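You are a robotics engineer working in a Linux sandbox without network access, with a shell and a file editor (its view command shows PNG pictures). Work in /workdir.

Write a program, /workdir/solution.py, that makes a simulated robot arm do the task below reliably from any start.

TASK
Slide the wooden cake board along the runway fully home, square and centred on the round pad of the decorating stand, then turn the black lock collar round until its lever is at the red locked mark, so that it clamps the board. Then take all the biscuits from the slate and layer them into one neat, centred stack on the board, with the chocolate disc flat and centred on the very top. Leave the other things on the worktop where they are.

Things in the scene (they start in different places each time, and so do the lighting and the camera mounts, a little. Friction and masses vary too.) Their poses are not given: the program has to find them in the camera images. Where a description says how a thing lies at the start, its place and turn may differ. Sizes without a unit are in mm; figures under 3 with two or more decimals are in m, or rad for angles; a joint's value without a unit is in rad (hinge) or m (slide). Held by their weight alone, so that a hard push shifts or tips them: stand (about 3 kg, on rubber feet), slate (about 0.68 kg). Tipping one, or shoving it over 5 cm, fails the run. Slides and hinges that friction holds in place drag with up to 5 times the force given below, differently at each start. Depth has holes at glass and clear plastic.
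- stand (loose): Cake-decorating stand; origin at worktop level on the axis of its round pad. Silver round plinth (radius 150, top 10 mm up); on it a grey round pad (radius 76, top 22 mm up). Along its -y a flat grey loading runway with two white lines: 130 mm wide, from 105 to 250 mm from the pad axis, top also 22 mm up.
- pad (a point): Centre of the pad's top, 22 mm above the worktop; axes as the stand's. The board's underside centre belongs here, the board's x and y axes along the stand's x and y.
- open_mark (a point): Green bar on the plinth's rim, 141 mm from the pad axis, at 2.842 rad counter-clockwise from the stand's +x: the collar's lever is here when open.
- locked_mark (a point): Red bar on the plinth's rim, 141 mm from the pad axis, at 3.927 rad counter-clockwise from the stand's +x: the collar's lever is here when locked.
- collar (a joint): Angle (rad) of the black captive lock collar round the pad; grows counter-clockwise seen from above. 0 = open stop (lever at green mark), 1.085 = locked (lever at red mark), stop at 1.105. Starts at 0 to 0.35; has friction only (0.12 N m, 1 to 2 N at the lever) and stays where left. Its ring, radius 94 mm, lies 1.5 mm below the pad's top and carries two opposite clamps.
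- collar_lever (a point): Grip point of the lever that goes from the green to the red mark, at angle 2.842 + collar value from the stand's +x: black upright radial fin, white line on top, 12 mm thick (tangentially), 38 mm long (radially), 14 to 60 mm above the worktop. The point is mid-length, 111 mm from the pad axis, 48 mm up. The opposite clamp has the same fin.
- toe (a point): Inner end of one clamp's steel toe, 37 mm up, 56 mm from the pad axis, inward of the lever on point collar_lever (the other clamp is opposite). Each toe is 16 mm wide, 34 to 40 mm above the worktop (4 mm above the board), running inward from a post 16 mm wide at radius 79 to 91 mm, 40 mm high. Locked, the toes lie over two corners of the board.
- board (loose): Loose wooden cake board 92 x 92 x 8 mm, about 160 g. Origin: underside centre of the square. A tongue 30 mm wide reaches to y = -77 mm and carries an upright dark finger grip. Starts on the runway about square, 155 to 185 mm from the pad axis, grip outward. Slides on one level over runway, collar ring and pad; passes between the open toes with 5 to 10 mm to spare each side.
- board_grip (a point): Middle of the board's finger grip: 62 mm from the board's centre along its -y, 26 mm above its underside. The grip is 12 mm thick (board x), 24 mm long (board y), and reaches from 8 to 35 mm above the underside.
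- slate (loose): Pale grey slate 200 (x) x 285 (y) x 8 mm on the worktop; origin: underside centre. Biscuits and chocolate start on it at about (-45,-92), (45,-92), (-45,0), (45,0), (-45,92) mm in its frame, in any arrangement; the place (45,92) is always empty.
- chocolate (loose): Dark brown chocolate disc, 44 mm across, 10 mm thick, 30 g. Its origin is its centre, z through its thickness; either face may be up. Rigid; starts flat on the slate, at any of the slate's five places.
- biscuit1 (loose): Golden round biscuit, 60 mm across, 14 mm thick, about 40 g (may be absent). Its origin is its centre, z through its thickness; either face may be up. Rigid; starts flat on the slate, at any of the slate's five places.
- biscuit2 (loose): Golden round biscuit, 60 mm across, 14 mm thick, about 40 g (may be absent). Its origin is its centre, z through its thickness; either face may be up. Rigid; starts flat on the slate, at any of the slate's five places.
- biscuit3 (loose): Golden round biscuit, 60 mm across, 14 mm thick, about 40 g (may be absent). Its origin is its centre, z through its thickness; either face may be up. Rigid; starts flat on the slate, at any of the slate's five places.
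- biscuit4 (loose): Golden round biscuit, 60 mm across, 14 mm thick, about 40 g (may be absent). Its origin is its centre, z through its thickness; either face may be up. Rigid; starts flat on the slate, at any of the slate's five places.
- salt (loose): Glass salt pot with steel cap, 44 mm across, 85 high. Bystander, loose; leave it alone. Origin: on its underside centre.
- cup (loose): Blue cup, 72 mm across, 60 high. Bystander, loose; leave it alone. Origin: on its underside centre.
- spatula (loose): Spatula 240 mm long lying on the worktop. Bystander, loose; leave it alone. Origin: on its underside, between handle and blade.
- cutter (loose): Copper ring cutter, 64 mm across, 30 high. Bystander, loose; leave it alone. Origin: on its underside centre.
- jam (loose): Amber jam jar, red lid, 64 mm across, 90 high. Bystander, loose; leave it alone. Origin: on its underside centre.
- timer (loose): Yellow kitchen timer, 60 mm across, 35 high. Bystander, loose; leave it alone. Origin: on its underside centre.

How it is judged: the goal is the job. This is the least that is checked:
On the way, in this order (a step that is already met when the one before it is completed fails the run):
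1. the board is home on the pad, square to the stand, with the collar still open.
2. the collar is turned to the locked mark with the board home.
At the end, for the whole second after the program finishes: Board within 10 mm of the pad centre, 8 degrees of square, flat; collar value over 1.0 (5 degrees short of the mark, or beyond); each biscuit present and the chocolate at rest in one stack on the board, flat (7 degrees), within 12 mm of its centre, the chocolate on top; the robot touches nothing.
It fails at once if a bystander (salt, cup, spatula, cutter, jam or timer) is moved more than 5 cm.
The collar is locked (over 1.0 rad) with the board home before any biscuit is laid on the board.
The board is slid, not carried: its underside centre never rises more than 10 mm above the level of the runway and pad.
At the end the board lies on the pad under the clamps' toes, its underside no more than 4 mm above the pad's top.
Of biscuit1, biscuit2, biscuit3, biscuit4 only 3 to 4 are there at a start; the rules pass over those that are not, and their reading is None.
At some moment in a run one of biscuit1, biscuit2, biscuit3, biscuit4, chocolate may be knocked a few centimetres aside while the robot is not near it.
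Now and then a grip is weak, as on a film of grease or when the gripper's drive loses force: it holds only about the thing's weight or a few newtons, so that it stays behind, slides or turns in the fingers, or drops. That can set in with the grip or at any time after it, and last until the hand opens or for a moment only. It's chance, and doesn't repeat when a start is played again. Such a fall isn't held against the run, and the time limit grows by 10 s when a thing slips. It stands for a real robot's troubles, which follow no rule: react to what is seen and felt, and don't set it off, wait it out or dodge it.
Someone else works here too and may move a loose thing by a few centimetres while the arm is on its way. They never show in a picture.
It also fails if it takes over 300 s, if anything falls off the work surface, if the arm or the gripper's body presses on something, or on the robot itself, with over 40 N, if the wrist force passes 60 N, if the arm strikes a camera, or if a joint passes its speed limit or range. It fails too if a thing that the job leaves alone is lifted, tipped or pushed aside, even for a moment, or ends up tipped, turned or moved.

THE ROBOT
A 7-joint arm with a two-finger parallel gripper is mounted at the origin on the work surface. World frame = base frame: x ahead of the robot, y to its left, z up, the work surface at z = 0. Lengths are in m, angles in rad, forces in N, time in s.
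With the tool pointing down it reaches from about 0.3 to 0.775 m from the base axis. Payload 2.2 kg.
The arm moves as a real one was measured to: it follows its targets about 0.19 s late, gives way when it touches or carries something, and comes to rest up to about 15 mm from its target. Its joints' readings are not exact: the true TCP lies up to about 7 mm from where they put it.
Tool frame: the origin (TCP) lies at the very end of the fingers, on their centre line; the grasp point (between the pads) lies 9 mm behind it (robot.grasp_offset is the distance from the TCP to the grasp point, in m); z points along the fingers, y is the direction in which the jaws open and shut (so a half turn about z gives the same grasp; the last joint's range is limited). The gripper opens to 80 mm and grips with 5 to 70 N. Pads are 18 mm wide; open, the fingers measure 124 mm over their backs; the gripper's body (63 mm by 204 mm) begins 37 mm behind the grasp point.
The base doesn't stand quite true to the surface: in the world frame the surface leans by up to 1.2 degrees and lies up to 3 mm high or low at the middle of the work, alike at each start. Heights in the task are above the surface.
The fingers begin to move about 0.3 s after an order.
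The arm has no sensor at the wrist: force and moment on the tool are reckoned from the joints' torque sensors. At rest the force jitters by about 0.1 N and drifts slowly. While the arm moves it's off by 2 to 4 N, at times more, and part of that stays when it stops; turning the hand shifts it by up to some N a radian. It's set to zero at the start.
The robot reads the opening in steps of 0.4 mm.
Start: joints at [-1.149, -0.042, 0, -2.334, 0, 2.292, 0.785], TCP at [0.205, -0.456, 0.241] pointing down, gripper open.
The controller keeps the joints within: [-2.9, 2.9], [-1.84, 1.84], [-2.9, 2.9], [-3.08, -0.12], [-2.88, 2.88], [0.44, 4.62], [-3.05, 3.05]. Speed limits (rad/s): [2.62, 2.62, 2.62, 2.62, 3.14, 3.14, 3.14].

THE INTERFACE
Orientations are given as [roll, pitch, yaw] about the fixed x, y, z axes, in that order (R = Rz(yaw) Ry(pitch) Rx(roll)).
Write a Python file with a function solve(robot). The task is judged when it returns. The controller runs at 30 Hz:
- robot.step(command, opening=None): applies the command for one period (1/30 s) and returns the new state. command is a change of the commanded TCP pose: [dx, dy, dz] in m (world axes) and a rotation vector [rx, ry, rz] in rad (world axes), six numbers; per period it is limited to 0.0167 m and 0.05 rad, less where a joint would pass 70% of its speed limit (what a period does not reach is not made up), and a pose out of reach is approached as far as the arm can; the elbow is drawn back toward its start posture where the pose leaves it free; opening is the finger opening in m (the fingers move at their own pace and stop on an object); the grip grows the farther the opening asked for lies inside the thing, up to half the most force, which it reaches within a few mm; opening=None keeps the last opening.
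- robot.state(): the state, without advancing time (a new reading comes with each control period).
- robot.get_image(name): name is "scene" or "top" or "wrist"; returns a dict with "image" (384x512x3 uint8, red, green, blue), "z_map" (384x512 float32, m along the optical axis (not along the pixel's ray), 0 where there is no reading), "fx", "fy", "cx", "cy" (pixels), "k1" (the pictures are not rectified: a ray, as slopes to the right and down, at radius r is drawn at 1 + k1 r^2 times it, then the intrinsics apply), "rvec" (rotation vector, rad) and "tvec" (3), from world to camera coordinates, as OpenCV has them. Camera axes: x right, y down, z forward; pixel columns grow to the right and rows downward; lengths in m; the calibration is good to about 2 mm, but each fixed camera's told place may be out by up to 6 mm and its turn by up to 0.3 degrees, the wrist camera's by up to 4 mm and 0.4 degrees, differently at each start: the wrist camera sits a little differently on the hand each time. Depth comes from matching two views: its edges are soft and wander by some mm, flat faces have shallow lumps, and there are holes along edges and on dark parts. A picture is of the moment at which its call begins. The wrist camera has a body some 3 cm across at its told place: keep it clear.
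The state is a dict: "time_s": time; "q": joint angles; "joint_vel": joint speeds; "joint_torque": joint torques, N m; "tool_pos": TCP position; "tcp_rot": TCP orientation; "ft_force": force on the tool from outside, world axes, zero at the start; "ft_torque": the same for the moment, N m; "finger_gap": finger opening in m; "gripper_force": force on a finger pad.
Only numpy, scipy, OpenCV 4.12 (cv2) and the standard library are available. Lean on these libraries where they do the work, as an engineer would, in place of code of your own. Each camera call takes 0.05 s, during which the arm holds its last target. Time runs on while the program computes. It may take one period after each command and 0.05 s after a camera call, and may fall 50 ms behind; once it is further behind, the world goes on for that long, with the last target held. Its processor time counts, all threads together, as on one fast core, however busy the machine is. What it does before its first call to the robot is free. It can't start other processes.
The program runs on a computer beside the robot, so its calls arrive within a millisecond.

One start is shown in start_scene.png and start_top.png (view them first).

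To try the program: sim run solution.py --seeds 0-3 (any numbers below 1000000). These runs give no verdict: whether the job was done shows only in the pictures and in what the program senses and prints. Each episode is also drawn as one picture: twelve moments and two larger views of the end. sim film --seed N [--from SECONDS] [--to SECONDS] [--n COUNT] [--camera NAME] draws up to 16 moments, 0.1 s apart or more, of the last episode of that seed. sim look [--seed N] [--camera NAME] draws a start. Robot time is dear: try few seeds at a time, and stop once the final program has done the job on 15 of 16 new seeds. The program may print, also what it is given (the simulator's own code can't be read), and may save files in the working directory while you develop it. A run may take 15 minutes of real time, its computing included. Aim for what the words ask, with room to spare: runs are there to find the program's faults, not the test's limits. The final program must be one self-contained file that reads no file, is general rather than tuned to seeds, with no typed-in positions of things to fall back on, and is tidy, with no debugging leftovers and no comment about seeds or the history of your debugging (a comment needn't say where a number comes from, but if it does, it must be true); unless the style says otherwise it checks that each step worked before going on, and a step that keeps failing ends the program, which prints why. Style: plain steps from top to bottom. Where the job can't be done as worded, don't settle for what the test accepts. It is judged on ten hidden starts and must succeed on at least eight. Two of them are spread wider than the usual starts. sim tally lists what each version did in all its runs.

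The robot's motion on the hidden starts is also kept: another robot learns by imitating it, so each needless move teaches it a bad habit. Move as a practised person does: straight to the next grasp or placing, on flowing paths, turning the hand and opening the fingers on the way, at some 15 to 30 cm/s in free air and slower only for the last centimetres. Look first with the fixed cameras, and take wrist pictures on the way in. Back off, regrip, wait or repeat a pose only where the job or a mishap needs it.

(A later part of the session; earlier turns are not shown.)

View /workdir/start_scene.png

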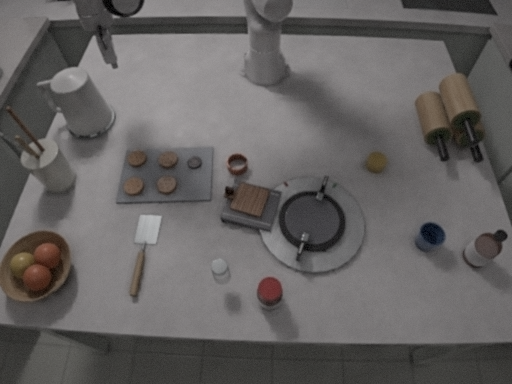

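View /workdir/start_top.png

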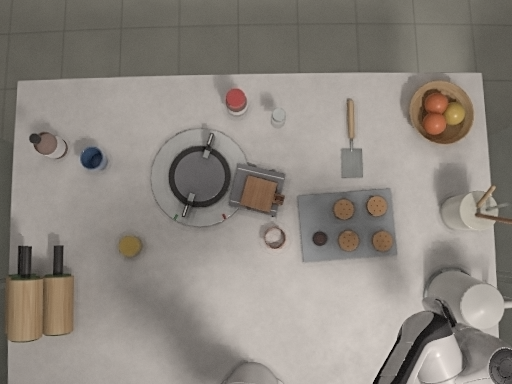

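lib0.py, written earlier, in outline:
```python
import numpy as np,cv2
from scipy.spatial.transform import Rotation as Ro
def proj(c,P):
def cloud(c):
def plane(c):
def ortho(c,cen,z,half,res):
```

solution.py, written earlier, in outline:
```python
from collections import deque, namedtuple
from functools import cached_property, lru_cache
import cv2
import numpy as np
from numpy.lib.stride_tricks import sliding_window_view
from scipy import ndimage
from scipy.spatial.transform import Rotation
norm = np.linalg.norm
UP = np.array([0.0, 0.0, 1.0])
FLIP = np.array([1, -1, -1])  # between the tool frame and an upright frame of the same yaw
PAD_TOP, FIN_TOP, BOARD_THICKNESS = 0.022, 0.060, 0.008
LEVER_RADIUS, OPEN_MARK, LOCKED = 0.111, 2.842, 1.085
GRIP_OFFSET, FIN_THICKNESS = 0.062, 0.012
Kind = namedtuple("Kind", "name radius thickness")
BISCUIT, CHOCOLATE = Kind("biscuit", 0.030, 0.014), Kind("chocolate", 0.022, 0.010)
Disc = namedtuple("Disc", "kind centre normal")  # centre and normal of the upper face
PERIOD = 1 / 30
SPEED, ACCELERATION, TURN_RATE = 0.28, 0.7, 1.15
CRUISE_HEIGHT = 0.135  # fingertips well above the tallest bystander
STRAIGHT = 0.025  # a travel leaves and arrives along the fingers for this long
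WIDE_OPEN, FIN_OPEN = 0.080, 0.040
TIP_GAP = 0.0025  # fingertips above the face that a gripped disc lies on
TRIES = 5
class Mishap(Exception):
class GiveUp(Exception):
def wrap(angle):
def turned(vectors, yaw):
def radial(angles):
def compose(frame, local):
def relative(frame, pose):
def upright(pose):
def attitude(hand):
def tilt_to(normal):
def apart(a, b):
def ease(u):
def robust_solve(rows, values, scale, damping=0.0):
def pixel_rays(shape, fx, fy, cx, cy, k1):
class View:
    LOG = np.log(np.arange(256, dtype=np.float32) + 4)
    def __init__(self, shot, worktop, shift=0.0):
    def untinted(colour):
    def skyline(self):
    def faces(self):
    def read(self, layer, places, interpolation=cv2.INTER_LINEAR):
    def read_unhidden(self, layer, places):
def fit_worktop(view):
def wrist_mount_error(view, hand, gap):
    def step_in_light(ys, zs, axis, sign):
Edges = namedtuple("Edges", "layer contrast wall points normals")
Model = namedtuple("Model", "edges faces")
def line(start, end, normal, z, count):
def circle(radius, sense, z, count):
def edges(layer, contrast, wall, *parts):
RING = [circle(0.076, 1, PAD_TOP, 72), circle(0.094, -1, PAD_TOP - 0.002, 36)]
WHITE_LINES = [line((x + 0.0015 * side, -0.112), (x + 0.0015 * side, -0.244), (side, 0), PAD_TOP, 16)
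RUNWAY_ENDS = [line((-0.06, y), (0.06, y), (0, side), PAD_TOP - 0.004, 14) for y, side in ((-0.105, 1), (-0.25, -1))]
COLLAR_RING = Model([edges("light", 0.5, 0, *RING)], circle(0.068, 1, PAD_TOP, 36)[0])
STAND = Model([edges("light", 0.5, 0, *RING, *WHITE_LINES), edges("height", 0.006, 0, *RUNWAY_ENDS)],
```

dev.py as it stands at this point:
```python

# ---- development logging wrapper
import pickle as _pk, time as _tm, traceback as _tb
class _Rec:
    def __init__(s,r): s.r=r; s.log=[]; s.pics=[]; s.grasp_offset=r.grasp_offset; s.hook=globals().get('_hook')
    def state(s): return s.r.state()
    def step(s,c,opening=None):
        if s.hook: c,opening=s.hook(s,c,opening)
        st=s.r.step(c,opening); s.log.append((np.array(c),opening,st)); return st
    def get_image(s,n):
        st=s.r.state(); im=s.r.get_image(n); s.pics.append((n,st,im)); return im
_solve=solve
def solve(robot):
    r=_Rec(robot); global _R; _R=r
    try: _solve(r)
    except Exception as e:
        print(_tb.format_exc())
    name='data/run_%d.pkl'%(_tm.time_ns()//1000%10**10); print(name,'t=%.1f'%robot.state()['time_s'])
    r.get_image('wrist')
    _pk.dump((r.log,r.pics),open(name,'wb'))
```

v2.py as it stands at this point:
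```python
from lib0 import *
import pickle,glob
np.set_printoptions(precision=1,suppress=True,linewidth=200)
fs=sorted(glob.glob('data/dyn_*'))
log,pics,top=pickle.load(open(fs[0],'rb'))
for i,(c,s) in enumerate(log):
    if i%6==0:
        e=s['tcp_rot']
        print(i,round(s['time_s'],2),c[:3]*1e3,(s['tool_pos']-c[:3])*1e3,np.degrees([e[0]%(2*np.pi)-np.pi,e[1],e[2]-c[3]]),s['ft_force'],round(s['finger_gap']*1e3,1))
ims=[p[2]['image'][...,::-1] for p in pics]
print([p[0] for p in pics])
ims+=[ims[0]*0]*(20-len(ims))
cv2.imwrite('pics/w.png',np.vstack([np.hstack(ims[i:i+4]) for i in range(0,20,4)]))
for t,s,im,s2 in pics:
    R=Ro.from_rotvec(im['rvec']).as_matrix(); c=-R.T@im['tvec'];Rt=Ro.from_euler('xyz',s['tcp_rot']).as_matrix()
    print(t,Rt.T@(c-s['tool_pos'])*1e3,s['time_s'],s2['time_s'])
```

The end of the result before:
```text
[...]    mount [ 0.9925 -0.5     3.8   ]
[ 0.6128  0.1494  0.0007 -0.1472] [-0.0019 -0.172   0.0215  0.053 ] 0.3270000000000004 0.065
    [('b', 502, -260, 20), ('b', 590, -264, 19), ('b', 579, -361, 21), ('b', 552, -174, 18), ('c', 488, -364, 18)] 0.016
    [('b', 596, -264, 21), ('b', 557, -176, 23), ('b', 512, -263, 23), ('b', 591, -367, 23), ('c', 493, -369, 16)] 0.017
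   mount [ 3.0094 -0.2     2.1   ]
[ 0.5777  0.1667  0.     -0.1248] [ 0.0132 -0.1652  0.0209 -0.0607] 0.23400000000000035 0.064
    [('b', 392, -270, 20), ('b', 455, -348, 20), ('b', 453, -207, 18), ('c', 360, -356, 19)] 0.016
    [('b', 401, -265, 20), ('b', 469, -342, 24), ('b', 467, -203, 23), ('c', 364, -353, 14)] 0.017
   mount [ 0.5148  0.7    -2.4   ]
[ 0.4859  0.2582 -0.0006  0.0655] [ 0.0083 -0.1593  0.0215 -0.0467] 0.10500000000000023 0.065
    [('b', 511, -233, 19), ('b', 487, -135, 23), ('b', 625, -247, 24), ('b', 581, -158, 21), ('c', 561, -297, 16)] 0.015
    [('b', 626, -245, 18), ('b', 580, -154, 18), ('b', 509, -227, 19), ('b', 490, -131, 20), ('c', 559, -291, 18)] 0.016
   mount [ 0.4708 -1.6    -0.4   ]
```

```bash
cd /workdir; cat > go.sh <<'E'
cat part1.py part2.py part3.py > solution.py; cat solution.py ${2:-/dev/null} dev.py > test.py; sim run test.py --seeds $1
E
bash go.sh 0-1
```

```text
seed 0: stopped at 119.49 s: the program stopped with an error, or used up its computing time (119.49 s, 0.16 s of it while the program computed)
  peaks (forces smoothed over 0.04 s; joint_speed as a share of its limit): {'wrist_N': 8.12, 'joint_speed': 0.46}; upsets: ['biscuit1 knocked at 52.8 s']
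  printed:
    Traceback (most recent call last):
      File "/workdir/test.py", line 1058, in solve
        _pk.dump((r.log,r.pics),open(name,'wb'))
        ~~~~~~~~^^^^^^^^^^^^^^^^^^^^^^^^^^^^^^^^
    OSError: [Errno 27] File too large
    8.4 s: clamping the board: the board does not come home
    14.7 s: clamping the board: the board is no longer home
    20.0 s: clamping the board: the board does not come home
    25.9 s: clamping the board: the board does not come home
    39.2 s: stacking: the board is no longer home
    50.7 s: stacking: it does not keep still
    57.9 s: stacking: the board is no longer home
    69.4 s: stacking: it does not keep still
    76.1 s: stacking: the board is no longer home
    87.6 s: stacking: it does not keep still
    95.0 s: stacking: the board is no longer home
    106.0 s: stacking: it slipped out of the fingers
    110.5 s: stacking: it does not keep still
    119.4 s: stacking: the biscuit does not lie as it should
    Stopped: the stack could not be built: the biscuit does not lie as it should.
    data/run_530033233.pkl t=119.4
seed 1: stopped at 92.27 s: the program stopped with an error, or used up its computing time (92.27 s, 0.2 s of it while the program computed)
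  peaks (forces smoothed over 0.04 s; joint_speed as a share of its limit): {'wrist_N': 20.48, 'joint_speed': 0.47}; upsets: ['biscuit3 knocked at 49.0 s']
  printed:
    Traceback (most recent call last):
      File "/workdir/test.py", line 1058, in solve
        _pk.dump((r.log,r.pics),open(name,'wb'))
        ~~~~~~~~^^^^^^^^^^^^^^^^^^^^^^^^^^^^^^^^
    OSError: [Errno 27] File too large
    9.5 s: clamping the board: the board is no longer home
    15.3 s: clamping the board: the board does not come home
    31.4 s: stacking: the board is no longer home
    43.0 s: stacking: it does not keep still
    51.3 s: stacking: the biscuit does not lie as it should
    57.3 s: stacking: it does not keep still
    61.0 s: stacking: the fingers closed to 80 mm, not 60 mm
    70.1 s: stacking: the biscuit does not lie as it should
    79.7 s: stacking: the biscuit does not lie as it should
    80.4 s: stacking: the hand is stopped short
    85.9 s: stacking: it does not keep still
    92.2 s: stacking: it does not keep still
    Stopped: the stack could not be built: it does not keep still.
    data/run_501108327.pkl t=92.2
seed 0 drawn, picture: /workdir/pics/film_16_0.png
seed 1 drawn, picture: /workdir/pics/film_16_1.png
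2 run
```

```bash
cd /workdir; wc -l part*.py; ls -la data | tail; df -h . | tail -1; rm data/run_5*; python3 - <<'E'
s=open('dev.py').read()
s=s.replace("_pk.dump((r.log,r.pics),open(name,'wb'))","""for k in range(0,len(r.pics),10): _pk.dump(r.pics[k:k+10],open(name+'.%03d'%k,'wb'))
    _pk.dump((r.log,[r.pics[0][:2]]),open(name,'wb'))""")
s=s.replace("        if s.hook:","        if s.r.state()['time_s']>globals().get('_TMAX',300): raise RuntimeError('dev time limit')\n        if s.hook:")
open('dev.py','w').write(s)
E
cat > verbose.py <<'E'
_TMAX=24
np.set_printoptions(precision=1,suppress=True,linewidth=200)
_track=Cell.track
def _t(self,view):
    r=_track(self,view);print('  %.1f'%self.arm.time,r,'hand',self.arm.hand[:4]*1e3,'stand',self.stand*1e3,'board/stand',relative(self.stand,self.board)*1e3,'collar',collar_angle(view,self.stand));return r
Cell.track=_t
E
bash go.sh 0 verbose.py
```

```text
  464 part1.py
  170 part2.py
  404 part3.py
 1038 total
-rw-r--r-- 1 agent agent  7038653 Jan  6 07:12 run_9538740928.pkl
-rw-r--r-- 1 agent agent  3682361 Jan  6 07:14 run_9654322646.pkl
-rw-r--r-- 1 agent agent  5506984 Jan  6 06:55 start_1799218543657557848.pkl
-rw-r--r-- 1 agent agent  5506984 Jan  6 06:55 start_1799218543863492926.pkl
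-rw-r--r-- 1 agent agent  5506984 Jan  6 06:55 start_1799218543900373163.pkl
-rw-r--r-- 1 agent agent  5506984 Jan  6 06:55 start_1799218543900374963.pkl
-rw-r--r-- 1 agent agent  5506984 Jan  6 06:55 start_1799218547164249629.pkl
-rw-r--r-- 1 agent agent  5506984 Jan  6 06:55 start_1799218547182299508.pkl
-rw-r--r-- 1 agent agent  5506984 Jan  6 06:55 start_1799218547307202560.pkl
-rw-r--r-- 1 agent agent  5506984 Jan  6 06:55 start_1799218547392051225.pkl
/dev/vda        252G  2.1G   80G   3% /
seed 0: ran (25.38 s, 0.18 s of it while the program computed)
  peaks (forces smoothed over 0.04 s; joint_speed as a share of its limit): {'wrist_N': 8.37, 'joint_speed': 0.46}
  printed:
      2.9 (False, False) hand [ 507.9 -100.2  158.5 1080.6] stand [ 639.8  194.2   -0.7 -274.3] board/stand [   0.1 -163.1   21.7   -7.5] collar None
      3.2 (True, True) hand [ 558.1  -41.8  117.2 1278.3] stand [ 637.7  188.1   -0.9 -267.5] board/stand [   0.1 -161.9   21.6  -22.2] collar None
      3.5 (True, True) hand [ 576.1  -27.8   57.1 1289.4] stand [ 637.3  187.9   -0.5 -266. ] board/stand [   0.3 -159.4   21.7  -23.4] collar None
      4.5 (True, True) hand [ 578.5  -25.8   38.  1280.6] stand [ 639.4  187.8   -0.3 -275.6] board/stand [  -0.5 -159.    21.7   -8.3] collar None
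      4.9 (False, True) hand [ 585.2    1.3   40.1 1285.2] stand [ 639.4  187.8   -0.3 -275.6] board/stand [  -1.3 -137.8   23.2   -6.2] collar None
      5.4 (True, True) hand [ 600.    48.6   39.  1299.1] stand [ 640.2  192.7    0.2 -273.6] board/stand [ -0.2 -92.1  22.3   4.3] collar None
      5.8 (True, True) hand [ 613.4  101.    39.  1303.1] stand [ 639.2  197.3    8.5 -272. ] board/stand [  0.9 -42.3  14.2   6. ] collar None
      6.7 (True, True) hand [ 622.   135.8   38.6 1299.3] stand [ 638.8  192.     0.7 -587. ] board/stand [ -2.3   3.6  21.4 320.4] collar None
      7.5 (True, True) hand [604.3 138.8  38.2 985.1] stand [ 639.3  192.2    0.4 -262.2] board/stand [  -0.4    0.    21.1 -318.3] collar None
      8.4 (True, True) hand [ 622.3  131.2   39.3 1295. ] stand [ 638.7  191.7    0.4 -217.2] board/stand [  0.7  -0.1  22.4 -61.2] collar None
    8.6 s: clamping the board: the board does not come home
      9.8 (True, True) hand [ 629.3  129.   135.8 1347.9] stand [ 639.5  189.4   -0.4 -269.9] board/stand [ 0.4 -0.8 21.4 45.7] collar 0.02400000000000016
      10.3 (True, True) hand [ 606.8  159.2  129.4 1149.5] stand [ 640.1  190.1    0.7 -267.6] board/stand [ 0.2 -1.2 21.1 43.7] collar 0.015000000000000152
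      10.6 (True, True) hand [594.8 174.  128.7 809.5] stand [ 640.3  190.3    0.7 -265.8] board/stand [ 0.1 -1.1 21.2 42.7] collar 0.021000000000000157
      10.9 (True, True) hand [581.1 198.2 122.5 431.1] stand [ 640.4  190.4    0.4 -269.7] board/stand [ 0.1 -0.6 22.2 44.5] collar 0.030000000000000165
      11.2 (True, True) hand [570.2 210.7 117.1  49.4] stand [ 640.4  190.9    0.5 -269.3] board/stand [ 0.3 -1.  21.8 47.4] collar 0.030000000000000165
      11.6 (True, True) hand [ 557.   227.   109.1 -304.2] stand [ 640.4  191.5    0.6 -269.6] board/stand [ 0.3 -1.3 22.  43.3] collar 0.030000000000000165
      11.9 (True, True) hand [ 541.3  248.9   73.6 -517.5] stand [ 640.2  191.9    0.9 -224.6] board/stand [-0.3 -1.5 21.9 -0.5] collar -0.014999999999999875
      15.3 (True, True) hand [543.8 135.3  43.6 550. ] stand [ 639.   192.6   -0.3 -266.8] board/stand [ 0.1 -0.7 22.2 75.6] collar 1.107000000000001
    15.3 s: clamping the board: the board is no longer home
      16.4 (True, True) hand [551.5 132.5 135.  558. ] stand [ 639.9  191.1    0.2 -267.7] board/stand [-0.  -1.9 20.8 51.3] collar 1.1100000000000012
      22.1 (True, True) hand [625.9  86.2 129.4 432.1] stand [ 639.2  189.6    0.9 -267.4] board/stand [-0.6 -0.9 20.6 50. ] collar 1.1280000000000012
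      22.4 (True, True) hand [631.  165.6  99.  435.7] stand [ 640.   190.6    0.5 -267.6] board/stand [-0.3 -2.4 21.2 44.5] collar None
      22.8 (True, True) hand [635.5 186.   49.3 431.9] stand [ 639.1  190.8    0.8 -170.1] board/stand [ -0.2  -1.   21.7 -47. ] collar None
    23.6 s: stacking: the biscuit does not lie as it should
    Traceback (most recent call last):
      File "/workdir/test.py", line 1060, in solve
        try: _solve(r)
             ~~~~~~^^^
      File "/workdir/test.py", line 1035, in solve
        build_stack(cell)
        ~~~~~~~~~~~^^^^^^
      File "/workdir/test.py", line 1011, in build_stack
        take_stock(cell, lost == "at the stand")
        ~~~~~~~~~~^^^^^^^^^^^^^^^^^^^^^^^^^^^^^^
      File "/workdir/test.py", line 997, in take_stock
        seen = look()
      File "/workdir/test.py", line 996, in <lambda>
        for look in (from_here, lambda: inspect_stack(cell), from_clear)[at_stand:]:
                                        ~~~~~~~~~~~~~^^^^^^
      File "/workdir/test.py", line 954, in inspect_stack
        arm.shift_to(upright(np.r_[arm.wanted[:2], goal[2], arm.wanted[3]]))
        ~~~~~~~~~~~~^^^^^^^^^^^^^^^^^^^^^^^^^^^^^^^^^^^^^^^^^^^^^^^^^^^^^^^^
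      File "/workdir/test.py", line 620, in shift_to
        self.follow(np.linspace(self.wanted, goal, 20), speed, slow_end)
        ~~~~~~~~~~~^^^^^^^^^^^^^^^^^^^^^^^^^^^^^^^^^^^^^^^^^^^^^^^^^^^^^
      File "/workdir/test.py", line 606, in follow
        self.step(wanted)
        ~~~~~~~~~^^^^^^^^
      File "/workdir/test.py", line 560, in step
        self.robot.step([change[0], change[1], change[2] + self.worktop[:2] @ change[:2], *turn], self.opening)
        ~~~~~~~~~~~~~~~^^^^^^^^^^^^^^^^^^^^^^^^^^^^^^^^^^^^^^^^^^^^^^^^^^^^^^^^^^^^^^^^^^^^^^^^^^^^^^^^^^^^^^^^
      File "/workdir/test.py", line 1052, in step
        if s.r.state()['time_s']>globals().get('_TMAX',300): raise RuntimeError('dev time limit')
                                                             ^^^^^^^^^^^^^^^^^^^^^^^^^^^^^^^^^^^^
    RuntimeError: dev time limit
    
    data/run_743712186.pkl t=24.0
seed 0 drawn, picture: /workdir/pics/film_17_0.png
1 run
```

```bash
cd /workdir; cat > ld.py <<'E'
import pickle,glob,sys,cv2,numpy as np
def load(n):
    n=n if n.startswith('data') else f'data/run_{n}.pkl'
    return pickle.load(open(n,'rb'))[0],sum((pickle.load(open(f,'rb')) for f in sorted(glob.glob(n+'.*'))),[])
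if __name__=='__main__':
    log,pics=load(sys.argv[1]);a,b=map(float,sys.argv[2:4]);dep=len(sys.argv)>4
    from lib0 import cloud
    ims=[]
    for n,s,c in pics:
        if a<=s['time_s']<=b:
            im=c['image'][...,::-1].copy();cv2.putText(im,'%.2f'%s['time_s'],(5,20),0,.7,(0,255,255),2);ims.append(im)
            if dep:
                z=cloud(c)[...,2];h=cv2.applyColorMap(np.clip(np.nan_to_num(z)/.11*255,0,255).astype('u1'),cv2.COLORMAP_TURBO);h[np.isnan(z)]=0;ims.append(h)
    ims=ims[:20];ims+=[ims[0]*0]*(-len(ims)%4)
    cv2.imwrite('pics/w.png',cv2.resize(np.vstack([np.hstack(ims[i:i+4]) for i in range(0,len(ims),4)]),None,fx=.8,fy=.8,interpolation=cv2.INTER_AREA))
E
python3 ld.py 743712186 5 7 d; cp pics/w.png pics/w1.png; python3 ld.py 743712186 15 15.5 d; cp pics/w.png pics/w2.png; python3 ld.py 743712186 17 23.9 d; python3 -c "
import cv2,numpy as np
cv2.imwrite('pics/w.png',np.vstack([cv2.imread('pics/'+f) for f in('w1.png','w2.png','w.png')]))"
```

View /workdir/pics/w.png

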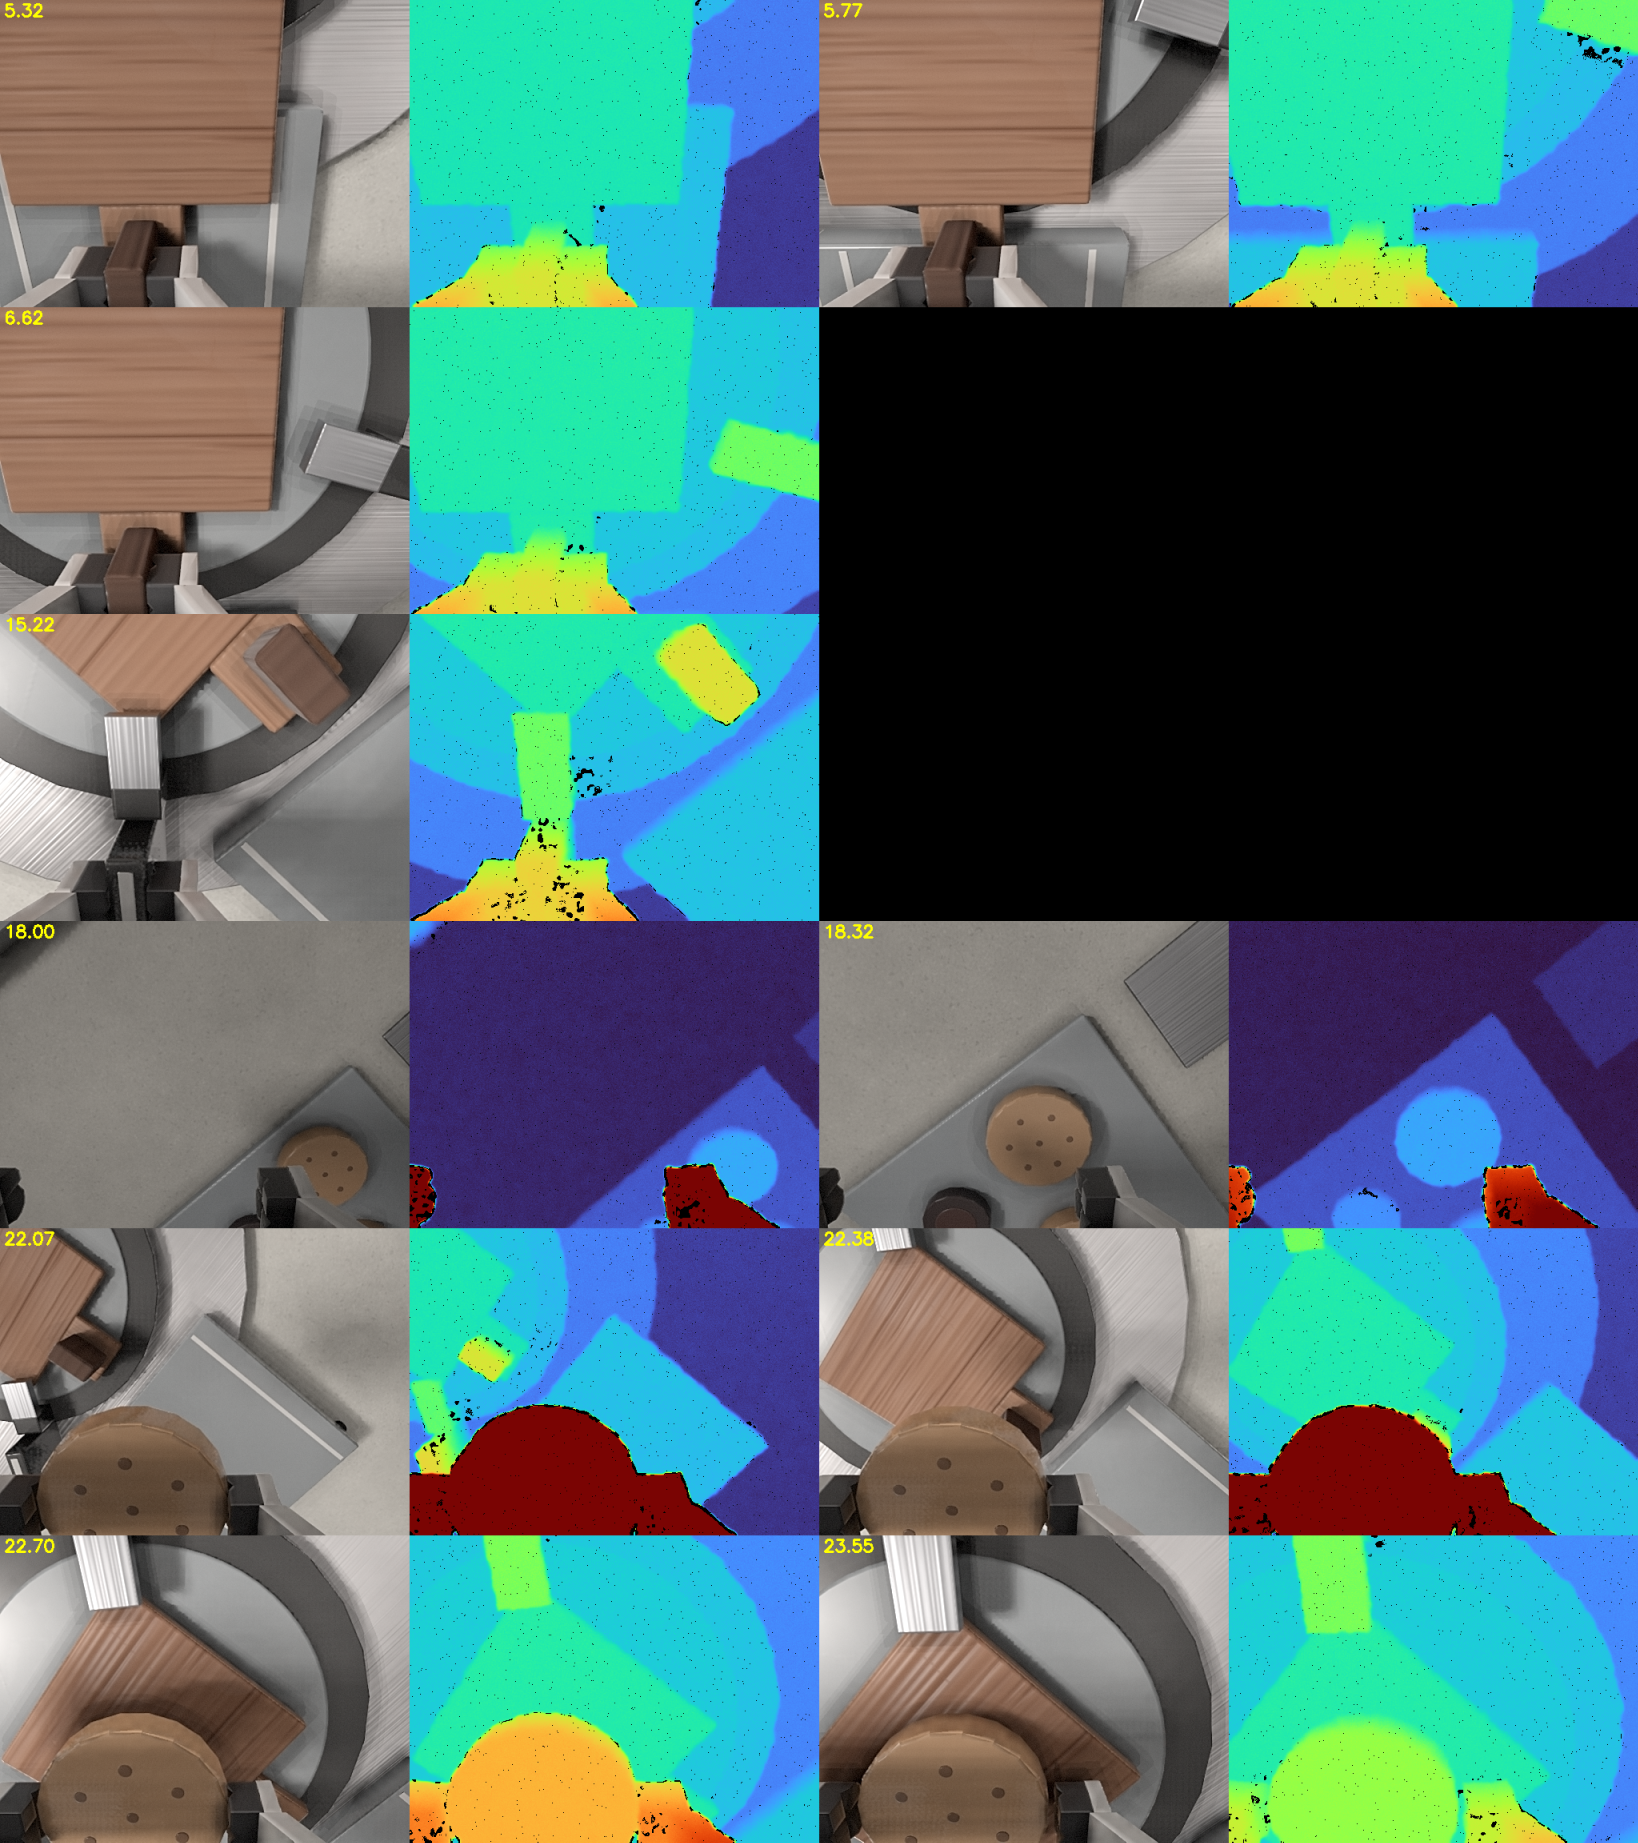

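```bash
cd /workdir; cat > rp.py <<'E'
from solution import *
import solution
from ld import load
np.set_printoptions(precision=1,suppress=True,linewidth=200)
class Rep:
    def __init__(s,name):
        s.log,s.pics=load(name);s.w=fit_worktop(View(s.pics[0][2],np.zeros(3)));s.ws=fit_worktop(View(s.pics[1][2],np.zeros(3)));s.mount=np.zeros(3)
        v,h=s.view(s.pics[2]);s.mount=wrist_mount_error(v,h,.0804)
    def hand(s,st):
        p=st['tool_pos'].copy();p[2]-=s.w@[*p[:2],1];R=Rotation.from_euler('xyz',st['tcp_rot']).as_matrix()
        return np.r_[p,st['tcp_rot'][2],tilt_to(-R[:,2])]
    def view(s,p):
        h=s.hand(p[1]);return View(p[2],s.ws if p[0]=='scene' else s.w,-attitude(h).apply(s.mount)*(p[0]=='wrist')),h
    def at(s,t):return s.view(min(s.pics,key=lambda p:abs(p[1]['time_s']-t)))
    def each(s,a,b,n='wrist'):
        for p in s.pics:
            if a<=p[1]['time_s']<=b and p[0]==n:yield p[1]['time_s'],*s.view(p)
def spy():
    rs=solution.robust_solve
    def r2(a,b,scale,damping=0):
        x,ok=rs(a,b,scale,damping);print('     solve',len(ok),ok.sum(),x*1e3,(b*1e3).round(1) if len(ok)<50 else '');return x,ok
    solution.robust_solve=r2
def show(ds):return [(d.kind.name[0],*(d.centre*1e3).round(1).tolist(),round(np.degrees(np.arccos(d.normal[2])).item(),1)) for d in ds]
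E
cat > t5.py <<'E'
from rp import *
r=Rep('743712186');spy()
for t,v,h in r.each(18.2,23.6):
    print(t,h*1e3,show(discs_close_up(v,h,.06)), 'upward',v.faces[2].mean())
E
python3 t5.py
```

```text
     solve 814 807 [ 13.4 -11.3   0.9] 
     solve 46 46 [ 1.8 -3.5] [ 1.2  1.1 -0.2  0.4 -0.8 -1.  -1.7 -2.5 -2.8 -2.8 -2.9 -3.3 -4.  -3.8 -4.1 -4.7 -5.1 -4.8 -4.4 -4.2 -4.2 -3.2 -3.2 -4.2 -2.7 -2.2 -1.7 -1.3 -0.3  0.8  1.3  0.3  1.8  1.3  1.5  1.8  3.3  3.8  3.1
  2.2  2.6  2.4  1.8  1.9  2.   1.3]
     solve 1531 1520 [  1.4 -11.2   0. ] 
     solve 46 45 [0.3 0.2] [-0.8 -0.   0.  -0.2  0.2 -0.1 -0.1 -0.3 -0.3  0.3 -0.  -0.5 -0.4 -0.4  0.1 -0.7 -1.2 -1.  -0.3 -1.3 -0.3 -0.8 -1.8 -0.8 -1.3 -1.3 -1.3 -0.8 -0.3 -0.8 -2.2 -1.3 -1.3 -2.5 -2.2 -1.7 -1.3 -0.3 -0.8
 -1.3 -2.2 -0.8 -1.6 -1.7 -1.4 -0.7]
     solve 1818 1802 [  0.8 -13.    0. ] 
     solve 47 47 [0.1 0.1] [-0.8 -0.3 -0.3 -1.1 -0.1 -0.4 -0.5 -0.6 -0.6  0.   0.2 -0.8 -0.4 -0.6 -0.3 -0.7 -1.2 -1.5 -0.3 -1.3 -0.5 -0.8 -1.9 -0.8 -0.8 -1.3 -1.3 -0.8 -0.3 -0.8 -1.7 -1.3 -1.3 -2.1 -2.2 -1.7 -1.3  0.8 -0.8
 -0.8 -1.3 -1.8 -0.8 -1.5 -1.3 -1.4 -0.9]
18.3167 [ 597.4 -260.6   86.7  818.6  -13.    -2.4] [('b', 603.9, -300.8, 23.1, 0.7)] upward 0.8922526041666666
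22.0667 [624.7  72.7 131.6 430.9   5.9  -1.3] [] upward 0.823486328125
     solve 812 801 [ 19.7 -19.1  -0. ] 
     solve 19 10 [7.4 2.7] [ 7.1  8.5 11.1 10.8  7.8  5.8  4.6  4.3  3.8  5.8  6.3  8.8 11.8 13.2  8.7  8.3  6.4  6.2  6.6]
     solve 1527 1495 [ 17.1 -13.   -0. ] 
     solve 21 13 [0.5 1. ] [ 0.1  1.7  3.4  2.8  1.8  0.8  0.3  0.1  0.8  2.   4.8  7.3 11.8 14.5  8.8  4.6  2.7  0.2 -0.1 -0.2 -0.5]
     solve 1819 1786 [ 13.  -12.8  -0. ] 
     solve 21 13 [ 0.1 -0.1] [ 0.3  1.1  4.4  1.8  0.3 -0.3 -1.3 -0.8 -0.3  1.3  3.8  5.8  9.8 13.5  8.   4.5  2.4  0.1 -0.3 -0.5 -0.5]
22.3833 [630.6 152.5 105.8 434.2   3.9   5.2] [] upward 0.8379720052083334
     solve 812 806 [21.9 15.5 -0.4] 
     solve 25 6 [-5.5 12.1] [-11.4 -10.1  -9.5  -6.6  -4.5   0.2   6.7 -11.7 -13.7 -14.8 -15.2 -15.8 -15.2 -14.8 -14.8 -13.2 -11.7  -9.7  -6.7  -6.7  -8.2  -9.6 -10.7 -11.  -11.4]
     solve 1206 1069 [ 4.7 -1.7 -0.1] 
     solve 20 13 [-0.1  3.1] [-2.3 -1.   0.7  3.3  7.4 13.  -3.7 -3.7 -4.2 -2.7 -2.1  1.8  5.8  5.8  2.8 -0.1 -1.6 -2.8 -3.  -2.9]
     solve 1332 1147 [14.4 -8.8 -0.1] 
     solve 20 11 [0.4 0.5] [-1.2 -0.4  1.1  3.8  7.9 14.1 -0.8 -1.3 -0.8  0.3  1.8  5.1  9.3  6.8  3.7  0.6 -0.7 -1.7 -2.4 -2.3]
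22.7 [634.1 187.8  55.5 434.7   2.2  13.1] [] upward 0.8179524739583334
23.55 [637.9 189.5  34.  513.8  -2.6   8. ] [] upward 0.7840983072916666
```

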